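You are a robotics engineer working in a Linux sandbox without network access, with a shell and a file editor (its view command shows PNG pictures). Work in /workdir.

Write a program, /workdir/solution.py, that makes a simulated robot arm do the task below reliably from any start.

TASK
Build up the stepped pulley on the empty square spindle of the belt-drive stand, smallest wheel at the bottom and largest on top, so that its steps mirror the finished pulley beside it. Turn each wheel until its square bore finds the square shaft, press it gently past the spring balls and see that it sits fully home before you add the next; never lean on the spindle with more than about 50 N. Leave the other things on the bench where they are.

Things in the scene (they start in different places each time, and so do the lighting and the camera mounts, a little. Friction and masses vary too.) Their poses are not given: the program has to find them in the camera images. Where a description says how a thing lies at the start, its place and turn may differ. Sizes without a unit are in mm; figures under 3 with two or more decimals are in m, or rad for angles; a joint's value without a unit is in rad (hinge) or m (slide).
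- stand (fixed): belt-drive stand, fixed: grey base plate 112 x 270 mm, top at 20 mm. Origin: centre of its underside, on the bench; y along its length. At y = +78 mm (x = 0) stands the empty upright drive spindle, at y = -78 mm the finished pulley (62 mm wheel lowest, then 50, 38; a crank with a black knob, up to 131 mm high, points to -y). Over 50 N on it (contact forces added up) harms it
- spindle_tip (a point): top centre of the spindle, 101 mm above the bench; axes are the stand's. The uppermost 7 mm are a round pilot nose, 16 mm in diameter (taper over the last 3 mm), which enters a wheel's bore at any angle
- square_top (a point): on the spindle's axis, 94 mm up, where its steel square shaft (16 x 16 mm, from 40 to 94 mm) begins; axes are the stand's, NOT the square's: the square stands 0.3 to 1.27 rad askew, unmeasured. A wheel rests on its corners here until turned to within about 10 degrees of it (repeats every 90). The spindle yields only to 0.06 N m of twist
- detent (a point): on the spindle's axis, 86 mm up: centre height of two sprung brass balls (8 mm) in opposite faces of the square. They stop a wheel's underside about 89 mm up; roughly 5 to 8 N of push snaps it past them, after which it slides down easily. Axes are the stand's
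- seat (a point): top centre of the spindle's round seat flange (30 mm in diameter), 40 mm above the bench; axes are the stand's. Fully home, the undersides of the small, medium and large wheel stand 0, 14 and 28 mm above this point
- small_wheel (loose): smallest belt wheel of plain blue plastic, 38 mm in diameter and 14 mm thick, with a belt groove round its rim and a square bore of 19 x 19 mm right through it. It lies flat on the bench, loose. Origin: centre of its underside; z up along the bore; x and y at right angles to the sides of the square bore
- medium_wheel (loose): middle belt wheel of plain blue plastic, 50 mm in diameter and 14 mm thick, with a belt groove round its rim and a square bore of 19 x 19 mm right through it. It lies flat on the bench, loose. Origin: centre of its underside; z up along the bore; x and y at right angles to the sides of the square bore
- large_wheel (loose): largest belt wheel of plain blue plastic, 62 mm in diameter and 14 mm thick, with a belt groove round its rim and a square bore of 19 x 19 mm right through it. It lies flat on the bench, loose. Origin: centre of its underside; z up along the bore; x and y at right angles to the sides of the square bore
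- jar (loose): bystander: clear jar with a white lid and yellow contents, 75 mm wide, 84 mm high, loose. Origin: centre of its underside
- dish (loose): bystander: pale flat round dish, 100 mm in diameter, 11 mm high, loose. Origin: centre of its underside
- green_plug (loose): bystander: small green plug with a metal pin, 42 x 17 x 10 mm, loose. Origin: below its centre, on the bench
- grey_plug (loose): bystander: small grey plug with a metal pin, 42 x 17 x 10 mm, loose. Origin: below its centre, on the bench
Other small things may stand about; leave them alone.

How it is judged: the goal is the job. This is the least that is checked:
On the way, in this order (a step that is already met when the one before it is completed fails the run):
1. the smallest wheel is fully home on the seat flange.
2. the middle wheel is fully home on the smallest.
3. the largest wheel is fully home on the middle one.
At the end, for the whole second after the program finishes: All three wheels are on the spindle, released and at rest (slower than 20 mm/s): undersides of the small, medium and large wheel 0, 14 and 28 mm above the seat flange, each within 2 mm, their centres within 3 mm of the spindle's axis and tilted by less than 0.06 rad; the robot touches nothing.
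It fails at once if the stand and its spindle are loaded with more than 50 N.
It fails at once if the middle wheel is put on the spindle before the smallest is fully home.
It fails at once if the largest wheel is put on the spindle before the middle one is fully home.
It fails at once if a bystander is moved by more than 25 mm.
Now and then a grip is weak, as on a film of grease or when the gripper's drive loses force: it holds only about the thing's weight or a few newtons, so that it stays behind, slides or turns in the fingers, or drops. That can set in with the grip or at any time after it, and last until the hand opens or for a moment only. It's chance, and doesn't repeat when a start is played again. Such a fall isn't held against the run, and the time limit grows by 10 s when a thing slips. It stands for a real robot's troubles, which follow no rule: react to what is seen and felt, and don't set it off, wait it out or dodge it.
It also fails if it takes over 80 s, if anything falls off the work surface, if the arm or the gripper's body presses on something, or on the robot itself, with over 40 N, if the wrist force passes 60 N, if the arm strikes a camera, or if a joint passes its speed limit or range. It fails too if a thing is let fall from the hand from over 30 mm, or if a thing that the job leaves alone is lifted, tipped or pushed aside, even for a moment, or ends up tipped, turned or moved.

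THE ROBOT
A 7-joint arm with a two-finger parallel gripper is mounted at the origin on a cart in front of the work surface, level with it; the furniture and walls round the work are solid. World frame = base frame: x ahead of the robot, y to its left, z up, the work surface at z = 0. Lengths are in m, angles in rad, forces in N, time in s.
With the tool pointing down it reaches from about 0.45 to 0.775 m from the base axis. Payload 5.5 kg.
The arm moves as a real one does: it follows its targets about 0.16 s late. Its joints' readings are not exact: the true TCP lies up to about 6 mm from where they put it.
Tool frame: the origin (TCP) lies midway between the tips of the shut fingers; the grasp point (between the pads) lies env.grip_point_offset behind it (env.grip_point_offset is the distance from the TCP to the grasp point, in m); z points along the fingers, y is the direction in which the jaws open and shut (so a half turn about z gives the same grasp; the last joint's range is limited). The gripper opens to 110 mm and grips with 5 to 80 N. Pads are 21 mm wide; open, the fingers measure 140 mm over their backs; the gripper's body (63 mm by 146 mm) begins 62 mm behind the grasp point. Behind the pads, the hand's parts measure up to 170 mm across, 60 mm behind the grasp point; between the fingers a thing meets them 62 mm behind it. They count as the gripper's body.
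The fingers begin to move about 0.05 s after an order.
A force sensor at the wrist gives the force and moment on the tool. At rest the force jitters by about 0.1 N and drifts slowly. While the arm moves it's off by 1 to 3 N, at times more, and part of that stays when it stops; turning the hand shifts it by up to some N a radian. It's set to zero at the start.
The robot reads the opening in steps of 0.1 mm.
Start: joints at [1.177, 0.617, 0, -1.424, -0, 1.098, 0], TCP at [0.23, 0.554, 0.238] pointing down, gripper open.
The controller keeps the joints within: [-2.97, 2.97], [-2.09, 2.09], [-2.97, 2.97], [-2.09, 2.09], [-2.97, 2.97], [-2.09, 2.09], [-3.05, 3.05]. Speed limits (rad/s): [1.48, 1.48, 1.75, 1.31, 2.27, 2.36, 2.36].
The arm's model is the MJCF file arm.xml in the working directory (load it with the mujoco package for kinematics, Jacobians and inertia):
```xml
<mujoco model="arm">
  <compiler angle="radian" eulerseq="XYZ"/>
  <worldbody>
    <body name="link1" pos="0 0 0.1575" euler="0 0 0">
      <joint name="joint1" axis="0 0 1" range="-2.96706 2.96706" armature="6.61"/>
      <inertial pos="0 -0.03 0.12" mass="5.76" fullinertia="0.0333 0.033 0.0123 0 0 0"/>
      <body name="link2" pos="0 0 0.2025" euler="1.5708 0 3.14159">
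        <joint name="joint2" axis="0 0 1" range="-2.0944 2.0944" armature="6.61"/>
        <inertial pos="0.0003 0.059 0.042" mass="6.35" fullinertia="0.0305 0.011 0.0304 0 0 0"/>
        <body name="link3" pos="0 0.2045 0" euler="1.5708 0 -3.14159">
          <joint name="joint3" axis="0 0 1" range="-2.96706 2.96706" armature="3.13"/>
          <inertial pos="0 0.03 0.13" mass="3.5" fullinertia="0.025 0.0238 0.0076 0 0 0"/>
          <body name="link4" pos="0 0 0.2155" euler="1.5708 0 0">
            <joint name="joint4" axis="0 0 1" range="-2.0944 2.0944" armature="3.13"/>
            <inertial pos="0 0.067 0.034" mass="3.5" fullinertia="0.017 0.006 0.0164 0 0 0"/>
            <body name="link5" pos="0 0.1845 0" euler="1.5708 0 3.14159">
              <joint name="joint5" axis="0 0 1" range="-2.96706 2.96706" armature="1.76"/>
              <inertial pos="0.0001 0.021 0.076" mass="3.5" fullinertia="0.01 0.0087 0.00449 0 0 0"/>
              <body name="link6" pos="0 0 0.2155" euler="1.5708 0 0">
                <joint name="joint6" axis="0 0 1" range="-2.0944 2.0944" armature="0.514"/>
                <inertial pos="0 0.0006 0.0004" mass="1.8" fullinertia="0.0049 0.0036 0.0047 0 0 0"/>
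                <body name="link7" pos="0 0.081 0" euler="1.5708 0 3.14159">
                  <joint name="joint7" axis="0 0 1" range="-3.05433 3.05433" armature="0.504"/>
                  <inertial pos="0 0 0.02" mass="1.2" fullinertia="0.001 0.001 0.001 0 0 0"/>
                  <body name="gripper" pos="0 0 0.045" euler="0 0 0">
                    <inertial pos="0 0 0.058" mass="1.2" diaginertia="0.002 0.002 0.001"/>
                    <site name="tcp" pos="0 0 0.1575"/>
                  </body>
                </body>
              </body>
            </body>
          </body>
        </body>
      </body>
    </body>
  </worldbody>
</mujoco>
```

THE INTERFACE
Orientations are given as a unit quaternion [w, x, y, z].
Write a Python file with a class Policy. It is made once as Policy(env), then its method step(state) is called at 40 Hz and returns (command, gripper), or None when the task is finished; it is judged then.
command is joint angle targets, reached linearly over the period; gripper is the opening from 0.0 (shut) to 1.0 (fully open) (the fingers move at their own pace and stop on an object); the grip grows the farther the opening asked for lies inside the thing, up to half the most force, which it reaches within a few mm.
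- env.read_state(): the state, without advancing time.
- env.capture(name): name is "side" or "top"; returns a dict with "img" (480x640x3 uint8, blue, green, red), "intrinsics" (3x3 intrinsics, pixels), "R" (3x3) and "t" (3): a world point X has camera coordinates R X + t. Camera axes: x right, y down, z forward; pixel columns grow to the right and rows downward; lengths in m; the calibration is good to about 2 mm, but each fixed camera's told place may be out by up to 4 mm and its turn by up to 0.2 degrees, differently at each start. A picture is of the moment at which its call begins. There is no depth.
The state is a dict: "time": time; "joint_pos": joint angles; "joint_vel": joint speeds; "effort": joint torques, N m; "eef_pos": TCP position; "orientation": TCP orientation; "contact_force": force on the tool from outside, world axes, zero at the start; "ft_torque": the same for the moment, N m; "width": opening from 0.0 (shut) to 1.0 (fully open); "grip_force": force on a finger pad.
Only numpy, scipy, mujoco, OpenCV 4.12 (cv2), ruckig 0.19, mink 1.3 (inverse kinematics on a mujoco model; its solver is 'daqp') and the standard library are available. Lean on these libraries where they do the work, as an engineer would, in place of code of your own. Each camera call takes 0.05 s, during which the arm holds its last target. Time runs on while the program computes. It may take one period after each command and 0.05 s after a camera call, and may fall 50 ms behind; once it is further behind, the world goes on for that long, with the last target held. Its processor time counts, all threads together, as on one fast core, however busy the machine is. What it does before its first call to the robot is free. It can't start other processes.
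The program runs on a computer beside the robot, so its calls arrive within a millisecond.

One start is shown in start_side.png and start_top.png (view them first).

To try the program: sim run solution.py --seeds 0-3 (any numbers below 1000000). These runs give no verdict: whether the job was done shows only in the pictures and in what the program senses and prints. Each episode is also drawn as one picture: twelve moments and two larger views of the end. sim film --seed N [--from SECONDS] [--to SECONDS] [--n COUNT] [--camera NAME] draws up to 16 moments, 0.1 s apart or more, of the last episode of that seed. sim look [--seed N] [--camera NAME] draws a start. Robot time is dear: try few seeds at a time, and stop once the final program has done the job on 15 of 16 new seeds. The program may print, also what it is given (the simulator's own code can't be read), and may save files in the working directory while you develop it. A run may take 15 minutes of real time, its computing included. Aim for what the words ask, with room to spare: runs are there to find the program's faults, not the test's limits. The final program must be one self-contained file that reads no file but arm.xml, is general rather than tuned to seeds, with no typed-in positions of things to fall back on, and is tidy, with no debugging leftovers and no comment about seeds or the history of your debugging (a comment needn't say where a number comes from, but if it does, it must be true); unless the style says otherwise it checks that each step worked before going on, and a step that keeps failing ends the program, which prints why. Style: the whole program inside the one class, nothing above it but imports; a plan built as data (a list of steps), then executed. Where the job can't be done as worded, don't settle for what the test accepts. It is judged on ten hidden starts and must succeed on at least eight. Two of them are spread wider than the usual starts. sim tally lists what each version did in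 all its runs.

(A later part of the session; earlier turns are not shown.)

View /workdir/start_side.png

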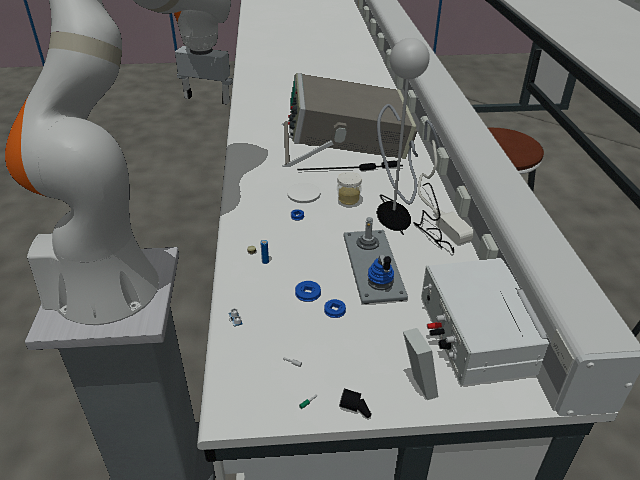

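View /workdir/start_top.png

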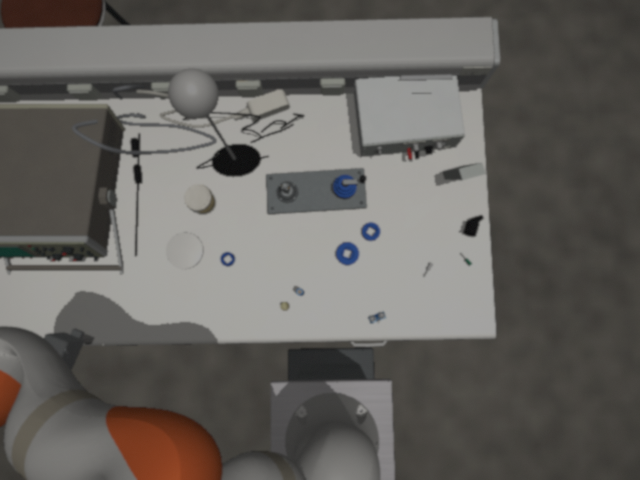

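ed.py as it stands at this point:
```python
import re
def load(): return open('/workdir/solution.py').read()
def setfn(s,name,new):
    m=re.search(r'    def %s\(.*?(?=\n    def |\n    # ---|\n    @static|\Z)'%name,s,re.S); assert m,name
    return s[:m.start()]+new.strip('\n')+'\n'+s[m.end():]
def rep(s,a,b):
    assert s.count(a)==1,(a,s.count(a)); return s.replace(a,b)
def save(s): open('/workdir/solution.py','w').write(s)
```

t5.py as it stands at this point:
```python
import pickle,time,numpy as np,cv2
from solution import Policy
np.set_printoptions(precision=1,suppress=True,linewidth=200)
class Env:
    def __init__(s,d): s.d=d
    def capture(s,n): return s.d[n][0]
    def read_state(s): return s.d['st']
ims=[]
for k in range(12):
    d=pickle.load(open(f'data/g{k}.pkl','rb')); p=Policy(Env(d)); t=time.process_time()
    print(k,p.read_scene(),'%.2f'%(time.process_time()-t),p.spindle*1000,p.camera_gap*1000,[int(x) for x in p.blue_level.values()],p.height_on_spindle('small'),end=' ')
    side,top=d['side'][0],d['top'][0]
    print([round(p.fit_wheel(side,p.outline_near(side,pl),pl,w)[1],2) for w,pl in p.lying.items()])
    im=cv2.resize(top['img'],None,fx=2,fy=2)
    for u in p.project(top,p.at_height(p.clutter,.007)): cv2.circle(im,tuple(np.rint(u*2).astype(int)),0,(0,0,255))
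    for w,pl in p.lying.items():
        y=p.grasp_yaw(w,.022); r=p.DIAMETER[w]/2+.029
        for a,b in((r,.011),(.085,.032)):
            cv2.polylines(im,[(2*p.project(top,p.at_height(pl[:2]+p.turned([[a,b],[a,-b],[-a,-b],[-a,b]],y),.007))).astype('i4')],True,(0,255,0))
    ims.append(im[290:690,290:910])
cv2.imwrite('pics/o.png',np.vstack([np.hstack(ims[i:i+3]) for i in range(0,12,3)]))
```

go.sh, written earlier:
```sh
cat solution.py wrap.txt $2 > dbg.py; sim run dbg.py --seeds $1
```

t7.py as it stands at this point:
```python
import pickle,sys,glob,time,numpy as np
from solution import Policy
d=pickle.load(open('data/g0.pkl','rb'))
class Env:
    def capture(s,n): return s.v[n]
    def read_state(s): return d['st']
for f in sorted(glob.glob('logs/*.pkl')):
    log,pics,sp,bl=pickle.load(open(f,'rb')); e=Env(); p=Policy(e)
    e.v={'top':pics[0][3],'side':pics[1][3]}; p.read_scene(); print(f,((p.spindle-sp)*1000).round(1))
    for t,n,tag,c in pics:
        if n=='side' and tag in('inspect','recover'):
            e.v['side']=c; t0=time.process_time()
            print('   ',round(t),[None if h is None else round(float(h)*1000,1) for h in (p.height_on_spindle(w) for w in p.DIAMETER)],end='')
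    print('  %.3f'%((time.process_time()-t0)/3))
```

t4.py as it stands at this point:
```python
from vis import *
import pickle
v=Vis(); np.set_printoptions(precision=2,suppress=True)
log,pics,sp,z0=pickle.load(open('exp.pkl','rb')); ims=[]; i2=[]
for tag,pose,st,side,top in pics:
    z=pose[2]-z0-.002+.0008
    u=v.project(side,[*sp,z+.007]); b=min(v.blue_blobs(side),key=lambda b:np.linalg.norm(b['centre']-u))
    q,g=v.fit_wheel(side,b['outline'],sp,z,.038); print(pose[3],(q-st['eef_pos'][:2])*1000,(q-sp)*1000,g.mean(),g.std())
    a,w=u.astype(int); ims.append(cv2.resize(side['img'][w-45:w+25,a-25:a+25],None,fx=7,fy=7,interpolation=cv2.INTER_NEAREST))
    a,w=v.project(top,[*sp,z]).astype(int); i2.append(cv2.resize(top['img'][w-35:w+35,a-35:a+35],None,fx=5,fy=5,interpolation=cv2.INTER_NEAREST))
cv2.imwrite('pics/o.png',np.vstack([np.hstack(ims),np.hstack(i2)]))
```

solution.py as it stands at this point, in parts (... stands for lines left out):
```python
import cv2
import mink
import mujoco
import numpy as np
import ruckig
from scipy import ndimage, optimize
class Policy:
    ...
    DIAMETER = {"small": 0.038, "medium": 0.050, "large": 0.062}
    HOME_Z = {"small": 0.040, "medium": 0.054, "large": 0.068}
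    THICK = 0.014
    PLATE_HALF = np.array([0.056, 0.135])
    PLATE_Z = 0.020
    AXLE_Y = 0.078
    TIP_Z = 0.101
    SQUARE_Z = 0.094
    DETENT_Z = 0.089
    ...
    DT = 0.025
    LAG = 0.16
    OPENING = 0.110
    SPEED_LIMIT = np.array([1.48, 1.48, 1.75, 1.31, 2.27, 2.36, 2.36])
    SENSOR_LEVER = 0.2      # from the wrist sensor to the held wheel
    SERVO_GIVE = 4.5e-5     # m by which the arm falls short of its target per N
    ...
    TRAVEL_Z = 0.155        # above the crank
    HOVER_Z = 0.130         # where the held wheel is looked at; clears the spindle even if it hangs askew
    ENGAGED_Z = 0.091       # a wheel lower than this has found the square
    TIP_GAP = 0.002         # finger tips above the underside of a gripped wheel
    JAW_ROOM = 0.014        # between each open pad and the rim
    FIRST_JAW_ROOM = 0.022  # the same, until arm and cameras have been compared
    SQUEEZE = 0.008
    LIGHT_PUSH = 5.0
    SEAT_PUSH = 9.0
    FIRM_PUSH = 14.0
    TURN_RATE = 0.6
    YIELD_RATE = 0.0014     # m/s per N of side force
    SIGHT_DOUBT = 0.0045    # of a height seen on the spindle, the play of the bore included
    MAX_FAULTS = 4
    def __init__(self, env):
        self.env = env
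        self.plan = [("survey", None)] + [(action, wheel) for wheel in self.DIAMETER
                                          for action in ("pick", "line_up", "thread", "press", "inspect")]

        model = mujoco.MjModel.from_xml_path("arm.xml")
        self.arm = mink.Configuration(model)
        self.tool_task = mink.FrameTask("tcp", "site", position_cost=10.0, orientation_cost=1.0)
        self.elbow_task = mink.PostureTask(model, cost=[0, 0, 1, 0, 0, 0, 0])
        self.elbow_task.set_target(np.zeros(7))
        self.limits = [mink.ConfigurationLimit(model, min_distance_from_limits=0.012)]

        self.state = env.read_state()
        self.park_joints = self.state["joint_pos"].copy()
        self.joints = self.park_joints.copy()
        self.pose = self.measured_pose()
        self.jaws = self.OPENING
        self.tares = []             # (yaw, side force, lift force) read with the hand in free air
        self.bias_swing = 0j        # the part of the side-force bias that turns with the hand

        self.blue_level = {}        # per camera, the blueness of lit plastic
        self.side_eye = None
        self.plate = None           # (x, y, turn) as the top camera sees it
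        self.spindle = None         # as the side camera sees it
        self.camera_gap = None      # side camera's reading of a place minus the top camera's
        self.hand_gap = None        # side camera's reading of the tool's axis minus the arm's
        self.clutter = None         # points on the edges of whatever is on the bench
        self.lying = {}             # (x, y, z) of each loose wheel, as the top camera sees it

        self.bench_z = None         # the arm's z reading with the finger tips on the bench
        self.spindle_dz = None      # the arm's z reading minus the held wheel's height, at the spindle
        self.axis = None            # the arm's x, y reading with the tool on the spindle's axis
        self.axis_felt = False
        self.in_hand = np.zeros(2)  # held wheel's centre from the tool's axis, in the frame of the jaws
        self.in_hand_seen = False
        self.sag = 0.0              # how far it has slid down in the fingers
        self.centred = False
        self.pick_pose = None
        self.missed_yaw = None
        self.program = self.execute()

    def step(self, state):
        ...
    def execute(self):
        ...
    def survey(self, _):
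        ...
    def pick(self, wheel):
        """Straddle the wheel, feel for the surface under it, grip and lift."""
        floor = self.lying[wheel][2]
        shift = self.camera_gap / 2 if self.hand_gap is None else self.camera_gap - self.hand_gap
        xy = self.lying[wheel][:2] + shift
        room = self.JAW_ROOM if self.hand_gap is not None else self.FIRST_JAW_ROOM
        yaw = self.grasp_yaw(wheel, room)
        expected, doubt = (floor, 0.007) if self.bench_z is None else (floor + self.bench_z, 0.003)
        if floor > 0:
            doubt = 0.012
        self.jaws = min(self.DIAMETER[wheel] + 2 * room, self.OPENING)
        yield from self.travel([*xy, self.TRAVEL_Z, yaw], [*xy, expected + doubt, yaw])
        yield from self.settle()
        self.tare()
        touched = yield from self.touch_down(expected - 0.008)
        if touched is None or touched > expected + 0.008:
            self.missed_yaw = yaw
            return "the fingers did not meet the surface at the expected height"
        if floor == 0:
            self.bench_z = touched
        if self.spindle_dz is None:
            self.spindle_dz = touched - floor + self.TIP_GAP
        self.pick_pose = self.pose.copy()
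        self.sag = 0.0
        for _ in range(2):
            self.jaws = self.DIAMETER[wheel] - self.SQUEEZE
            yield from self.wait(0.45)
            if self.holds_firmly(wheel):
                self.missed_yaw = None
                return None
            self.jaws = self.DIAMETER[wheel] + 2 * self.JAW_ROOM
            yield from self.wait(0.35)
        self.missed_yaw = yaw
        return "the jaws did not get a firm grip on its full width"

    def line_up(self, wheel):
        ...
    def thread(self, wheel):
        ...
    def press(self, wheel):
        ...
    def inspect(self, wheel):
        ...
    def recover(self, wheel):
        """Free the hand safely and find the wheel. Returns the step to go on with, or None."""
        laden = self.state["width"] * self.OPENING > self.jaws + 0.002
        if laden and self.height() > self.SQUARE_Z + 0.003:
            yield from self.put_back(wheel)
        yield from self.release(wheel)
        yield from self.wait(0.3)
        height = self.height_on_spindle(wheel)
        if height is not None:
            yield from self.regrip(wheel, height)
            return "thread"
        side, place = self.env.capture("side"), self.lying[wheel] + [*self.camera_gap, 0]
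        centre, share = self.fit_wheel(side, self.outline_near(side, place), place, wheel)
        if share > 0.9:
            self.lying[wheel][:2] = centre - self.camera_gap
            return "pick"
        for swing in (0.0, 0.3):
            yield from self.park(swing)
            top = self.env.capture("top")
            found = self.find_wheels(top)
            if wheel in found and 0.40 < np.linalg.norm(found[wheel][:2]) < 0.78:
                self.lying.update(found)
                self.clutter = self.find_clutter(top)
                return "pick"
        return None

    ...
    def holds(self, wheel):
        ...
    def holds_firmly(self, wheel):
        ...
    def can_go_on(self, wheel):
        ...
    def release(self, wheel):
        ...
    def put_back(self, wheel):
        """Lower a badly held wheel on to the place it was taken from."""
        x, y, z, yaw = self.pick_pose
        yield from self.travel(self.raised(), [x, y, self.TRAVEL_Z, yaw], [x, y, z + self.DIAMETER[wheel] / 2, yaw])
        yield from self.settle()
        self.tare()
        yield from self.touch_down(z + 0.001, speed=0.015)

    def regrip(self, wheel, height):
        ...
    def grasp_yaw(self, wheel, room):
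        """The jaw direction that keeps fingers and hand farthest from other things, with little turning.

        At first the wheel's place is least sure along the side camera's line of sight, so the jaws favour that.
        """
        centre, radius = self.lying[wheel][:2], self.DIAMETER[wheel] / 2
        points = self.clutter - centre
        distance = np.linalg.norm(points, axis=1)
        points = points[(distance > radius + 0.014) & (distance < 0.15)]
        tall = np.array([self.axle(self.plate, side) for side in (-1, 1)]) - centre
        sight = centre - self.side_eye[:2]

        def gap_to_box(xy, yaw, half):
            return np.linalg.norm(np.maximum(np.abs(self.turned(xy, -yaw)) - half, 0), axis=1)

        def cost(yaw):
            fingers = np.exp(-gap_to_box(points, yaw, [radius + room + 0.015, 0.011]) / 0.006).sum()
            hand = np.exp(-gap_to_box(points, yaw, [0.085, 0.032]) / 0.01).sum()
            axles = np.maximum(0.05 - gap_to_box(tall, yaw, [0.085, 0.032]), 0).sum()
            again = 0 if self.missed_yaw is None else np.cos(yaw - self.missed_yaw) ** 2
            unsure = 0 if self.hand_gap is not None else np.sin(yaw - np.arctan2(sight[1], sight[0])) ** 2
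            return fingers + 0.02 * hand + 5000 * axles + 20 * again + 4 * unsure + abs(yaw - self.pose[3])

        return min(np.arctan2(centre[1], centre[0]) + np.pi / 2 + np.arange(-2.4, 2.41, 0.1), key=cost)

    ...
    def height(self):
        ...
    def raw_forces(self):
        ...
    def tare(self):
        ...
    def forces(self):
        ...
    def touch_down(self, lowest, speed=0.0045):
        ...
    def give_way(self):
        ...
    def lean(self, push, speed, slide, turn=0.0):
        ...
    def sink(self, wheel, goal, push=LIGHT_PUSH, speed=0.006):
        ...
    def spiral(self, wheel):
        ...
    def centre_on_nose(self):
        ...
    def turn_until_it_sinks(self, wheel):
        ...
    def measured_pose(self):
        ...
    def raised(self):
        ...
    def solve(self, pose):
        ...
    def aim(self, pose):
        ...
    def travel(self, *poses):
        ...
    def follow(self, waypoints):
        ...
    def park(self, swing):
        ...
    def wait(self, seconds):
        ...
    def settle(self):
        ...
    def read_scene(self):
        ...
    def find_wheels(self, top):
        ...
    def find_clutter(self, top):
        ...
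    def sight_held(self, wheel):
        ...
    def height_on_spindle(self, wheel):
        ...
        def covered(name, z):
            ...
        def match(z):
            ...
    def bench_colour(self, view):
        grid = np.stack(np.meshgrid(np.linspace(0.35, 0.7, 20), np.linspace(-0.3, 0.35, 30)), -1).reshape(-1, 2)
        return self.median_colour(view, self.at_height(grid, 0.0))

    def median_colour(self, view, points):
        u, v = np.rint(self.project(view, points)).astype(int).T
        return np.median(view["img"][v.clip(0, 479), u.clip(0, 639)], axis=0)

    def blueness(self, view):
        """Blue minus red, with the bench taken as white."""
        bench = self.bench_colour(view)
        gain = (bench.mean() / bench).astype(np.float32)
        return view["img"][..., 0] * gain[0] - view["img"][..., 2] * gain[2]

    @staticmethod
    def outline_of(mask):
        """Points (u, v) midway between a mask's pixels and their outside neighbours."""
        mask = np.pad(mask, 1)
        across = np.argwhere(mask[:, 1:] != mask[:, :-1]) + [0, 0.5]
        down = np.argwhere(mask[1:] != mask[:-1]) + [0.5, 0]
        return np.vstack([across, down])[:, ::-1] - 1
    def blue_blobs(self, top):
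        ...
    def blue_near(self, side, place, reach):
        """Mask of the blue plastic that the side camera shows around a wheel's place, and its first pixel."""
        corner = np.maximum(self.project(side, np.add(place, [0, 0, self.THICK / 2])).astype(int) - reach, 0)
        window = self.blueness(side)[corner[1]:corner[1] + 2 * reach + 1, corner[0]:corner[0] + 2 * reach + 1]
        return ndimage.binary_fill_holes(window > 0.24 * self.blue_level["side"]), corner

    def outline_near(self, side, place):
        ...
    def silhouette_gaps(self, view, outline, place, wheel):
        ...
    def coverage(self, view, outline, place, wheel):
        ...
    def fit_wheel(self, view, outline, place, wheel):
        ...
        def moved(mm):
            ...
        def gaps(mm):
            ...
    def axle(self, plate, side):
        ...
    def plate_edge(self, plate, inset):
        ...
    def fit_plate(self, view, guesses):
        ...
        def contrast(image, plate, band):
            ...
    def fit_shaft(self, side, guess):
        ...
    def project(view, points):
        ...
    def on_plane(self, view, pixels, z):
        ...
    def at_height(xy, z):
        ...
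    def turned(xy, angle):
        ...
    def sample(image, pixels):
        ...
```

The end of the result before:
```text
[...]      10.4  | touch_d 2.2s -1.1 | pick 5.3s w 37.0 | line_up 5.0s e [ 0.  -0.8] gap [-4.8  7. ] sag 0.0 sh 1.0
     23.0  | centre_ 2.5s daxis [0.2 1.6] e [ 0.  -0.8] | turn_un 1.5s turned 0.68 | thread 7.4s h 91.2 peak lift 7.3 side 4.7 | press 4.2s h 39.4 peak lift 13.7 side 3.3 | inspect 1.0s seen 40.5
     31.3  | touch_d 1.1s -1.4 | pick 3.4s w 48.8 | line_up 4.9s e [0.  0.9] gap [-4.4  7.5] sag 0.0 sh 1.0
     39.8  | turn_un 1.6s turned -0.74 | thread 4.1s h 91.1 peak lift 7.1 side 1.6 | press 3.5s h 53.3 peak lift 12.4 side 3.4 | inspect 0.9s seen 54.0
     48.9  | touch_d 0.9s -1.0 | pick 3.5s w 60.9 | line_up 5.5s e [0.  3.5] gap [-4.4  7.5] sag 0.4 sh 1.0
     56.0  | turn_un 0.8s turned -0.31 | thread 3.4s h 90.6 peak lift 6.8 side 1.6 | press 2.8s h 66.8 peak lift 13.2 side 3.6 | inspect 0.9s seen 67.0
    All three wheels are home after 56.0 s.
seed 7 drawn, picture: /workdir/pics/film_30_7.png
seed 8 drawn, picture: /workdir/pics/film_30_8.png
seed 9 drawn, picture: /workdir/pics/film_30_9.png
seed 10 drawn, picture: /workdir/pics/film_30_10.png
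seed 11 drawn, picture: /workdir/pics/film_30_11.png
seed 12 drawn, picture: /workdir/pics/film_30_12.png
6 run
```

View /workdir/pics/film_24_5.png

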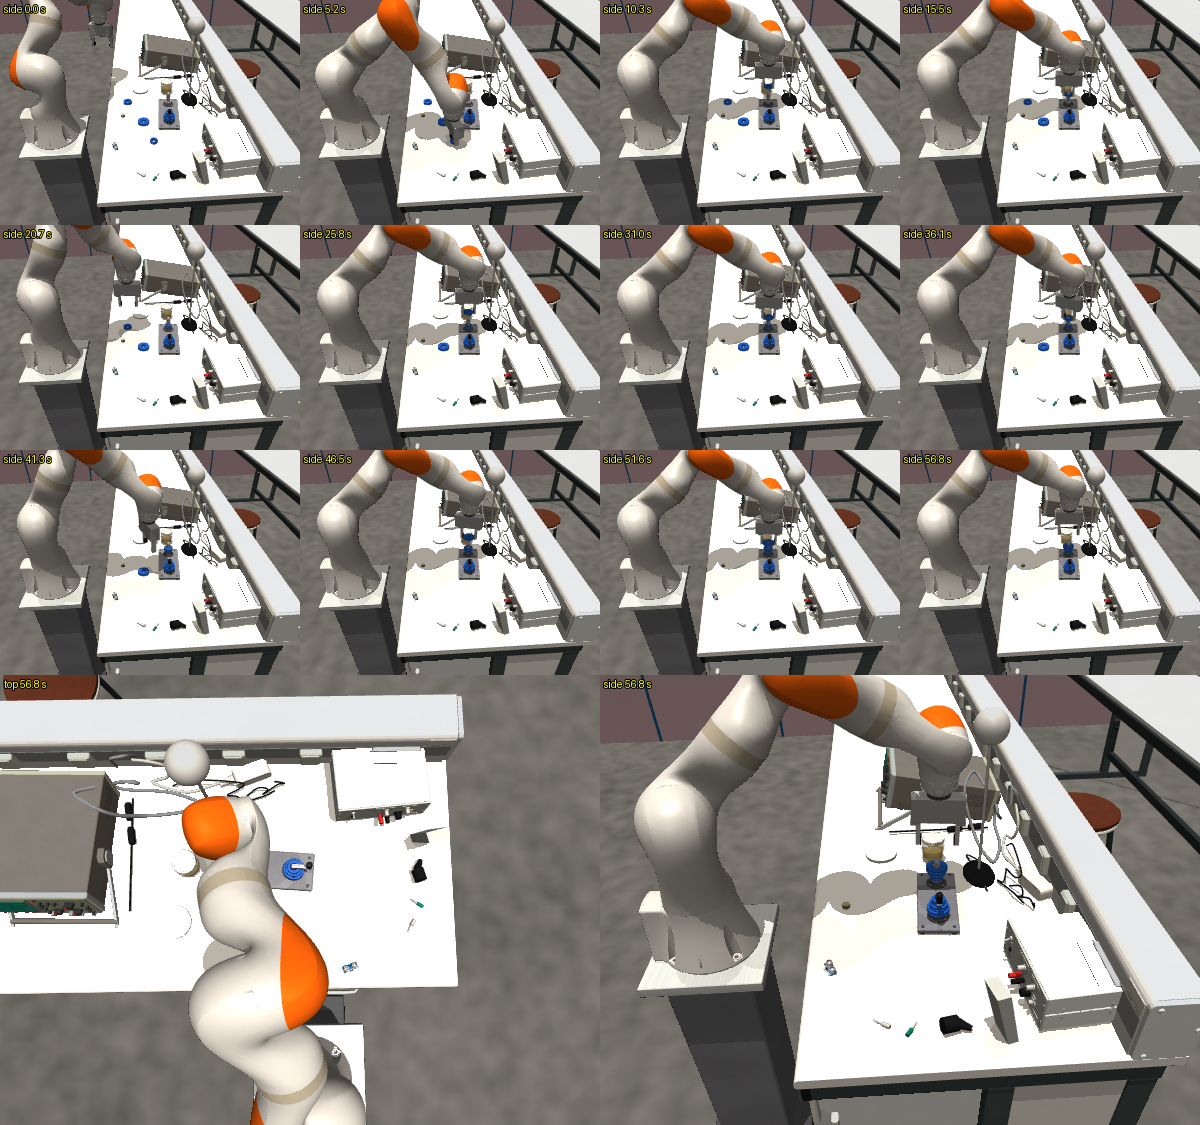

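```bash
cd /workdir; cat > t8.py <<'E'
import pickle,sys,numpy as np,cv2
from solution import Policy
d=pickle.load(open('data/g0.pkl','rb'))
class Env:
    def read_state(s): return d['st']
P=Policy(Env()); np.set_printoptions(linewidth=250)
log,pics,sp,bl=pickle.load(open(f'logs/{sys.argv[1]}.pkl','rb')); P.blue_level=bl; print(bl)
rows=[]
for t,n,tag,c in pics:
    if n!='side': continue
    u,v=Policy.project(c,[*sp,.09]).astype(int); sl=np.s_[v-35:v+35,u-20:u+20]
    b=P.blueness(c)[sl]
    im=np.vstack([c['img'][sl],np.dstack([np.clip(b*3+30,0,255)]*3).astype('u1'),np.dstack([(b>.24*bl['side'])*255]*3).astype('u1')])
    im=cv2.resize(im,None,fx=4,fy=4,interpolation=cv2.INTER_NEAREST); cv2.putText(im,'%.1f'%t,(3,15),0,.5,(0,0,255)); rows.append(im)
    if 52<t<52.4: print(b[28:56,7:33].astype(int)); print(c['img'][sl][28:56,13].T)
cv2.imwrite('pics/o.png',np.hstack(rows))
E
python t8.py 86565
```

View /workdir/pics/o.png

```text
{'top': np.float32(84.301315), 'side': np.float32(121.45962)}
[[  0   0   0   0  -1   0  -1   0  -1   0   0   0   0   0   0  -1   0  -1   0   0   0   0   0   0   0  -1]
 [  0   0  -1   0   0  -1   0   0   0   0   0   0  -1   0   0   0  -1   0   0   0   0   0   0   1   0   1]
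 [  0   0   0   0   0   0   0   0   0   0  -1  -1   0   0   0   0   0  -1   0   0   0  -1   0   0   0   0]
 [  0   0   0   0  -1   0   0   0   0   0  -1   0   0  -1   0   0  -1   0  -1   0   0   0   0   0   0   0]
 [  0   0   0   0   0   0   0  -1   0  -1   0   1   0   0   0   1   0   0  -1  -1   0  -1   0   0   0   0]
 [ -1  -1  -1   0   0   0   0   0   0   0   0   0   0   1   1   1   1   0   0  -1   0   0   0   0   0   0]
 [  0   0   0   0   0   0  -1  -1   0   0   0   0   0   0   0   1   1   0  -1  -1   0   0   0   0   0   0]
 [  0  -1   0   1   0   0  -1  -1   0   0   1   1   2   0   0   0   0   1   0   0  -1   0   0   0   0   0]
 [  0   0   0   0   0  -1  -1  -1  -1   2   1   1   2   2   1   1   0   0   0   0  -1   0   0   0   0   0]
 [  0   0   0   0  -1  -1  -1  -2  -1  -1 -35  -6   2   1   1   1   0   1   0  -1  -1  -1   0   0  -1   0]
 [  0   1   0  -1  -2  -3  -5  19  27  -8 -35 -20   0   1   0   0   1  -1  -4  -4  -3  -2   0   0   0   0]
 [  0   0  -1  -2  -5  17  30  32  27   3 -32 -28   0   1   1   0   0  -4  54  35  -6  -4  -2  -1   0   0]
 [  0  -1  -2  -6  28  34  30  29  26   1   3   3   1   1   1   0  -1   4  48  53  51   7  -4  -1  -1  -1]
 [  0  -1  -3  21  41  31  26  32  16   0   1   0   2   2   2   0  -2   6  25  47  49  53   8  -3  -2   0]
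 [  0  -1  -5  24  43  41  28  29  18   0   0   1   1   0   1   0  -1   7  27  25  46  50  45  -4  -3   0]
 [  0  -1  -6  32  43  43  32  30  17   0   0   1   1   0   1   0  -2  16  30  27  24  45  50  30  -3  -1]
 [  0  -3  -6  29  41  41  28  27  31  10   0   0  -1   1   1  -2  -4  21  27  26  25  46  50  31  -4  -3]
 [  3   2  10  30  42  43  28  29  30  31  21  -1   0  -2  -1  -3  14  22  29  24  27  26  50  29  -4  -2]
 [  3   2  11  26  28  27  27  29  29  30  31  20  -3  -5  16  32  30  30  28  27  26  26  49  16   3   5]
 [  3   0  18  29  28  30  30  28  30  30  30  34  28  36  33  33  29  29  29  26  27  30  37  16   3   3]
 [  4   1   7  30  31  30  28  31  30  29  28  27  28  28  29  28  29  27  28  27  29  27  30  15   2   2]
 [  4   2   0  23  34  30  29  28  29  31  34  31  29  30  30  30  28  30  30  30  30  28  47   2   4   4]
 [  6   3   0   5  29  32  33  30  30  29  31  30  32  33  33  32  29  30  30  30  31  42  32   2   2   4]
 [  3   4   2  -2  20  31  30  31  32  31  33  31  30  29  30  29  31  32  31  31  32  32   1   3   3   5]
 [  4   1   1  -1  11  32  30  30  34  33  34  33  34  32  32  32  32  31  34  32  20   2   0   1   4   4]
 [  3   1   2   1   3  29  34  30  31  32  31  34  32  32  33  32  31  32  32  23   0   3   3   3   5   6]
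 [  2   1   1   1   0   3  32  33  33  35  32  33  32  30  29  32  32  34  33   0   0   1   4   4   4   4]
 [  3   2   3   0   1  -1   6  24  35  36  35  36  37  37  35  37  35  18   0   0   3   1   3   4   2   4]]
[[196 195 196 196 196 196 196 196 196 202 212  80  81  87  89  94  90  89  87  90  89  89  92  90  90  94  90  74]
 [198 197 197 198 198 197 198 198 198 204 217  59  58  68  68  71  69  67  67  68  67  68  68  67  66  69  65  71]
 [195 194 194 194 194 194 195 195 195 201 215  49  50  60  60  61  61  60  59  59  60  59  58  59  59  59  57  67]]
```

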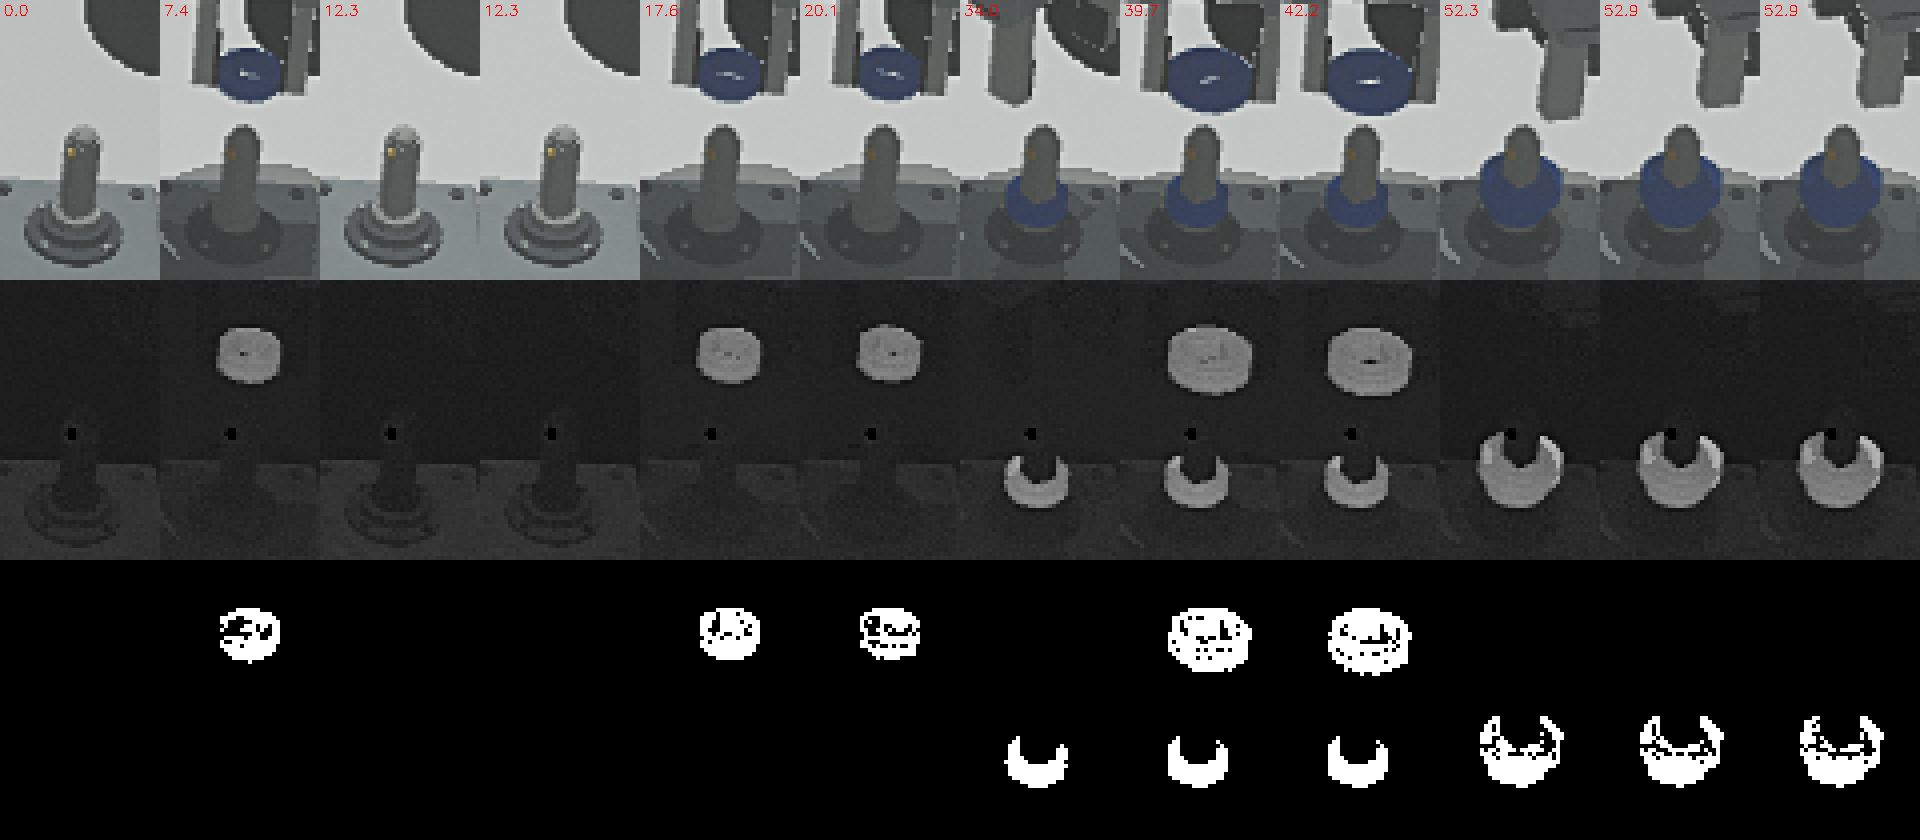

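```bash
cd /workdir; cat > t9.py <<'E'
import pickle,sys,glob,numpy as np,cv2
from solution import Policy
d=pickle.load(open('data/g0.pkl','rb'))
class Env:
    def capture(s,n): return s.v[n]
    def read_state(s): return d['st']
np.set_printoptions(precision=2,suppress=True)
for f in sorted(glob.glob('logs/*.pkl')):
    log,pics,sp,bl=pickle.load(open(f,'rb')); e=Env(); p=Policy(e)
    e.v={'top':pics[0][3],'side':pics[1][3]}; p.read_scene(); out=[]
    for k in (1e6,60,20):
        def B(c):
            b=p.bench_colour(c); return p.blueness(c)/(c['img'][...,0]*b.mean()/b[0]+k)
        c=e.v['side']; b=B(c); L=np.partition(b.ravel(),-300)[-300]
        px=np.rint(p.project(c,p.plate_edge(p.plate+[*p.camera_gap,0],.012))).astype(int); pl=np.percentile(b[px[:,1],px[:,0]],80)/L
        lo=[]
        for w,pla in p.lying.items():
            m,cn=p.blue_near(c,pla+[*p.camera_gap,0],12); m=cv2.erode(m.astype('u1'),np.ones((3,3)))>0
            v=b[cn[1]:cn[1]+25,cn[0]:cn[0]+25][m]; lo.append(np.percentile(v,25)/L)
        for t,n,tag,c in pics:
            if tag=='line_up':
                m,cn=p.blue_near(c,[*sp,.13],14); m=cv2.erode(m.astype('u1'),np.ones((3,3)))>0
                if m.sum()>10: lo.append(np.percentile(B(c)[cn[1]:cn[1]+29,cn[0]:cn[0]+29][m],25)/L)
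        out.append(np.array([pl,min(lo)]))
    print(f,*out)
E
python t9.py
```

```text
logs/16272.pkl [0.06 0.44] [0.08 0.75] [0.08 0.85]
logs/30215.pkl [0.07 0.32] [0.08 0.47] [0.08 0.52]
logs/4166.pkl [0.06 0.45] [0.07 0.73] [0.07 0.82]
logs/46475.pkl [-0.02  0.34] [-0.02  0.46] [-0.02  0.49]
logs/52144.pkl [0.13 0.48] [0.14 0.57] [0.14 0.59]
logs/61688.pkl [0.01 0.39] [0.01 0.73] [0.01 0.86]
logs/72470.pkl [0.1  0.29] [0.12 0.42] [0.12 0.48]
logs/73380.pkl [0.11 0.36] [0.11 0.31] [0.11 0.31]
logs/86565.pkl [0.06 0.24] [0.07 0.35] [0.07 0.39]
logs/92115.pkl [0.1  0.54] [0.11 0.82] [0.11 0.88]
```

```bash
cd /workdir; python - <<'E'
from ed import *
s=load()
s=setfn(s,'blueness','''
    def blueness(self, view):
        """Blue minus red as a share of the brightness, so that shadow matters little; the bench counts as white."""
        bench = self.bench_colour(view)
        gain = (bench.mean() / bench).astype(np.float32)
        blue, red = view["img"][..., 0] * gain[0], view["img"][..., 2] * gain[2]
        return (blue - red) / (blue + 20)
''')
s=rep(s,"0.24 * self.blue_level","0.22 * self.blue_level")
s=rep(s,"the blueness of lit plastic","the blueness of the plastic")
s=rep(s,"        self.pick_pose = None\n","        self.spots = {}             # per wheel, the pose in which it was first gripped and where it lay\n")
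s=rep(s,"        self.pick_pose = self.pose.copy()\n","        self.spots.setdefault(wheel, (self.pose.copy(), self.lying[wheel].copy()))\n")
s=rep(s,"place it was taken from.","place it was first taken from.")
s=rep(s,"        x, y, z, yaw = self.pick_pose\n","        (x, y, z, yaw), place = self.spots[wheel]\n        self.lying[wheel] = place.copy()\n")
s=rep(s,"""            return "thread"
""","""            if self.holds(wheel):
                return "thread"
            yield from self.release(wheel)
""")
s=rep(s,"""np.array([self.axle(self.plate, side) for side in (-1, 1)]) - centre""","""self.plate[:2] + self.turned([[0, self.AXLE_Y], [0, -self.AXLE_Y], [0, -self.PLATE_HALF[1]]],
                                            self.plate[2]) - centre""")
s=rep(s,"axles = np.max","posts = np.max"); s=rep(s,"5000 * axles","5000 * posts")
save(s)
E
python t5.py; cat >> t7.py <<'E'
    sh=[]
    for t,n,tag,c in pics:
        if tag=='line_up':
            pl=np.array([*sp,.13]); sh.append([round(p.fit_wheel(c,p.outline_near(c,pl),pl,w)[1],2) for w in p.DIAMETER])
    print('   shares',[max(x) for x in sh])
E
python t7.py
cat > inj1.txt <<'E'

Dbg = Policy
class Policy(Dbg):
    # first wheel: spindle misplaced by 8 mm; second wheel: left on the plate
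    def read_scene(s):
        r=super().read_scene(); s.true=s.spindle.copy(); s.spindle=s.spindle+[.006,-.005]; s.done=False; return r
    def inspect(s,w):
        s.spindle=s.true
        return (yield from super().inspect(w))
    def line_up(s,w):
        if w=='medium' and not s.done:
            s.done=True; xy=s.plate[:2]+s.turned([-.012,.008],s.plate[2])+s.camera_gap-s.hand_gap; yaw=s.plate[2]+np.pi
            yield from s.travel(s.raised(),[*xy,.155,yaw],[*xy,.030,yaw]); s.jaws=.07; yield from s.wait(.3)
            yield from s.travel(s.raised()); s.jaws=.042
        return (yield from super().line_up(w))
E
cat > inj2.txt <<'E'

Dbg = Policy
class Policy(Dbg):
    # first wheel stays behind; third is let go of on the square
    done=()
    def line_up(s,w):
        if w=='small' and w not in s.done:
            s.done+=(w,); s.jaws=.06; yield from s.wait(.2); yield from s.travel([*s.pose[:2],.04,s.pose[3]]); s.jaws=.03
        return (yield from super().line_up(w))
    def press(s,w):
        if w=='large' and w not in s.done:
            s.done+=(w,); return 'injected at the balls'
        return (yield from super().press(w))
E
sh go.sh 8 inj1.txt; sh go.sh 7 inj2.txt
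```

```text
0 None 0.17 [596.9  41.6] [ 5.3 -8.7] [0, 0] None [1.0, 1.0, 1.0]
1 None 0.19 [680.6   5.5] [-2.8  5.6] [0, 0] None [1.0, 1.0, 1.0]
2 None 0.19 [655.3 101.3] [ 1.7 -2.4] [0, 0] None [1.0, 1.0, 1.0]
3 None 0.18 [620.3 127.6] [-5.   1.2] [0, 0] None [1.0, 1.0, 1.0]
4 None 0.17 [682.3  14.5] [ 1.7 -2.8] [0, 0] None [1.0, 1.0, 1.0]
5 None 0.19 [610.6 191.3] [-1.9  3.1] [0, 0] None [0.94, 1.0, 1.0]
6 None 0.19 [661.8  53.3] [2.3 4.3] [0, 0] None [1.0, 1.0, 1.0]
7 None 0.16 [650.4  -9.9] [-4.7 -0.4] [0, 0] None [1.0, 1.0, 1.0]
8 None 0.18 [629.1  84.8] [ 2.2 -6.4] [0, 0] None [1.0, 1.0, 1.0]
9 None 0.18 [540.5  28.1] [-11.1   1.6] [0, 0] None [1.0, 1.0, 1.0]
10 None 0.16 [665.9   5.4] [-2.   5.3] [0, 0] None [1.0, 1.0, 1.0]
11 None 0.19 [572.6 -67. ] [6.2 5. ] [0, 0] None [1.0, 1.0, 1.0]
logs/16272.pkl [-0.1 -0.6]
    23 [40.0, None, None]    40 [57.5, 54.5, None]    56 [75.5, 72.5, 68.5]  0.012
   shares [0.94, 0.94, 0.97, 1.0, 0.97, 0.97]
logs/30215.pkl [-0.  -0.5]
    19 [41.0, None, None]    40 [46.5, 55.0, None]    56 [63.5, 73.5, 68.5]  0.012
   shares [1.0, 1.0, 1.0, 1.0, 1.0, 1.0]
logs/4166.pkl [-0.2 -0.1]
    19 [39.0, None, None]    39 [44.5, 53.0, None]    55 [74.0, 71.0, 66.5]  0.013
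   shares [0.97, 0.97, 0.97, 0.97, 1.0, 1.0]
logs/46475.pkl [-0.1 -0.6]
    19 [40.0, None, None]    40 [59.0, 54.5, None]    55 [78.0, 74.0, 69.0]  0.012
   shares [0.97, 1.0, 1.0, 1.0, 1.0, 1.0]
logs/52144.pkl [ 0.  -0.2]
    19 [40.5, None, None]    39 [60.0, 56.0, None]    55 [79.0, 75.0, 69.0]  0.013
   shares [1.0, 1.0, 1.0, 1.0, 1.0, 1.0]
logs/61688.pkl [ 0.1 -0.4]
    20 [40.5, None, None]    40 [52.0, 55.5, None]    55 [78.0, 73.5, 70.0]  0.013
   shares [1.0, 1.0, 0.88, 1.0, 0.94, 0.97]
logs/72470.pkl [ 0.1 -0.7]
    22 [40.5, None, None]    34 [98.5, 95.5, 89.5]    46 [59.0, 54.5, None]    62 [77.5, 73.0, 69.0]  0.013
   shares [1.0, 1.0, 1.0, 1.0, 1.0, 1.0]
logs/73380.pkl [-0.1 -0.2]
    23 [41.5, None, None]    39 [42.5, 55.5, None]    54 [52.5, 74.0, 69.5]  0.013
   shares [1.0, 1.0, 1.0, 1.0, 1.0, 1.0]
logs/86565.pkl [-0.2 -0.3]
    12 [None, None, None]    12 [None, None, None]    34 [41.0, None, None]    52 [46.5, 53.0, None]    53 [46.5, 53.0, None]    53 [46.5, 53.0, None]  0.013
   shares [1.0, 1.0, 1.0, 1.0, 1.0]
logs/92115.pkl [-0.  -0.3]
    23 [40.5, None, None]    29 [40.5, None, None]    29 [40.5, None, None]    46 [59.0, 55.0, None]    62 [77.0, 73.5, 68.5]  0.013
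   shares [0.97, 0.97, 0.97, 0.97, 1.0, 0.94]
seed 8: ran (71.58 s, 0.16 s of it while the program computed)
  peaks (forces smoothed over 0.04 s; joint_speed as a share of its limit): {'wrist_N': 16.4, 'joint_speed': 0.8}
  printed:
    logs/46475.pkl
     10.4  | touch_d 2.2s -1.2 | pick 5.3s w 37.0 | line_up 5.1s e [0.  1.5] gap [ 1.6 -1.1] sag 0.0 sh 1.0
     26.2  | centre_ 2.0s daxis [0. 0.] e [0.  1.5] | spiral 2.5s h 98.1 peak lift 7.2 side 2.5 | centre_ 2.2s daxis [-5.3  5.8] e [0.  1.5] | thread 10.7s h 90.9 peak lift 7.5 side 4.1 | press 4.2s h 39.4 peak lift 12.9 side 3.3 | inspect 0.9s seen 40.0
     34.4  | touch_d 1.0s -1.2 | pick 3.4s w 48.8 | line_up 4.7s e [0.  1.5] gap [ 1.6 -1.1] sag 0.0 sh 1.0
    34.4 s, medium wheel, line_up: it slipped out of the fingers.
     37.2  | recover 2.9s 
     47.7  | touch_d 3.1s 18.4 | pick 6.0s w 48.8 | line_up 4.5s e [ 0.  -1.7] gap [ 2.2 -0.8] sag 0.0 sh 1.0
     55.4  | turn_un 0.8s turned 0.23 | thread 3.4s h 90.8 peak lift 5.7 side 1.1 | press 3.5s h 53.3 peak lift 12.6 side 3.7 | inspect 0.9s seen 53.5
     63.8  | touch_d 1.0s -1.3 | pick 3.4s w 60.9 | line_up 5.0s e [0.  1.7] gap [ 2.2 -0.8] sag 0.2 sh 0.97
     70.2  | thread 2.8s h 91.0 peak lift 0.4 side 1.0 | press 2.8s h 67.1 peak lift 13.0 side 3.4 | inspect 0.9s seen 68.5
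    All three wheels are home after 70.2 s.
seed 8 drawn, picture: /workdir/pics/film_31_8.png
1 run
seed 7: ran (68.92 s, 0.14 s of it while the program computed)
  peaks (forces smoothed over 0.04 s; joint_speed as a share of its limit): {'wrist_N': 14.64, 'joint_speed': 0.8}
  printed:
    logs/86565.pkl
      8.0  | touch_d 2.1s -1.0 | pick 5.1s w 36.8 | line_up 3.0s e [0. 0.] gap None sag 0.0 sh 0.56
    8.0 s, small wheel, line_up: it slipped out of the fingers.
      9.0  | recover 1.0s 
     17.9  | touch_d 1.0s -1.0 | pick 3.7s w 37.0 | line_up 5.2s e [0.  0.3] gap [-1.3  7.4] sag 0.0 sh 1.0
     31.1  | centre_ 2.8s daxis [0.2 1.3] e [0.  0.3] | turn_un 1.8s turned 0.83 | thread 7.9s h 91.0 peak lift 6.8 side 4.2 | press 4.2s h 39.2 peak lift 12.7 side 2.5 | inspect 0.9s seen 40.0
     39.7  | touch_d 1.1s -1.3 | pick 3.6s w 48.8 | line_up 5.1s e [0.  1.6] gap [-1.3  7.9] sag 0.0 sh 1.0
     48.0  | thread 3.0s h 90.9 peak lift 3.5 side 1.0 | press 4.3s h 53.1 peak lift 11.8 side 3.3 | inspect 0.9s seen 53.5
     56.7  | touch_d 1.0s -1.2 | pick 3.5s w 60.9 | line_up 5.1s e [ 0.  -4.5] gap [-1.3  7.9] sag 0.1 sh 1.0
    60.6 s, large wheel, press: injected at the balls.
     64.8  | turn_un 1.4s turned 0.62 | thread 3.9s h 90.7 peak lift 6.9 side 1.5 | press 0.0s  | regrip 3.2s h 84.9 peak lift 7.2 side 2.3 | recover 4.3s 
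     67.6  | thread 0.0s  | press 1.8s h 68.8 peak lift 11.9 side 4.7 | inspect 0.9s seen 67.5
    All three wheels are home after 67.6 s.
seed 7 drawn, picture: /workdir/pics/film_32_7.png
1 run
```

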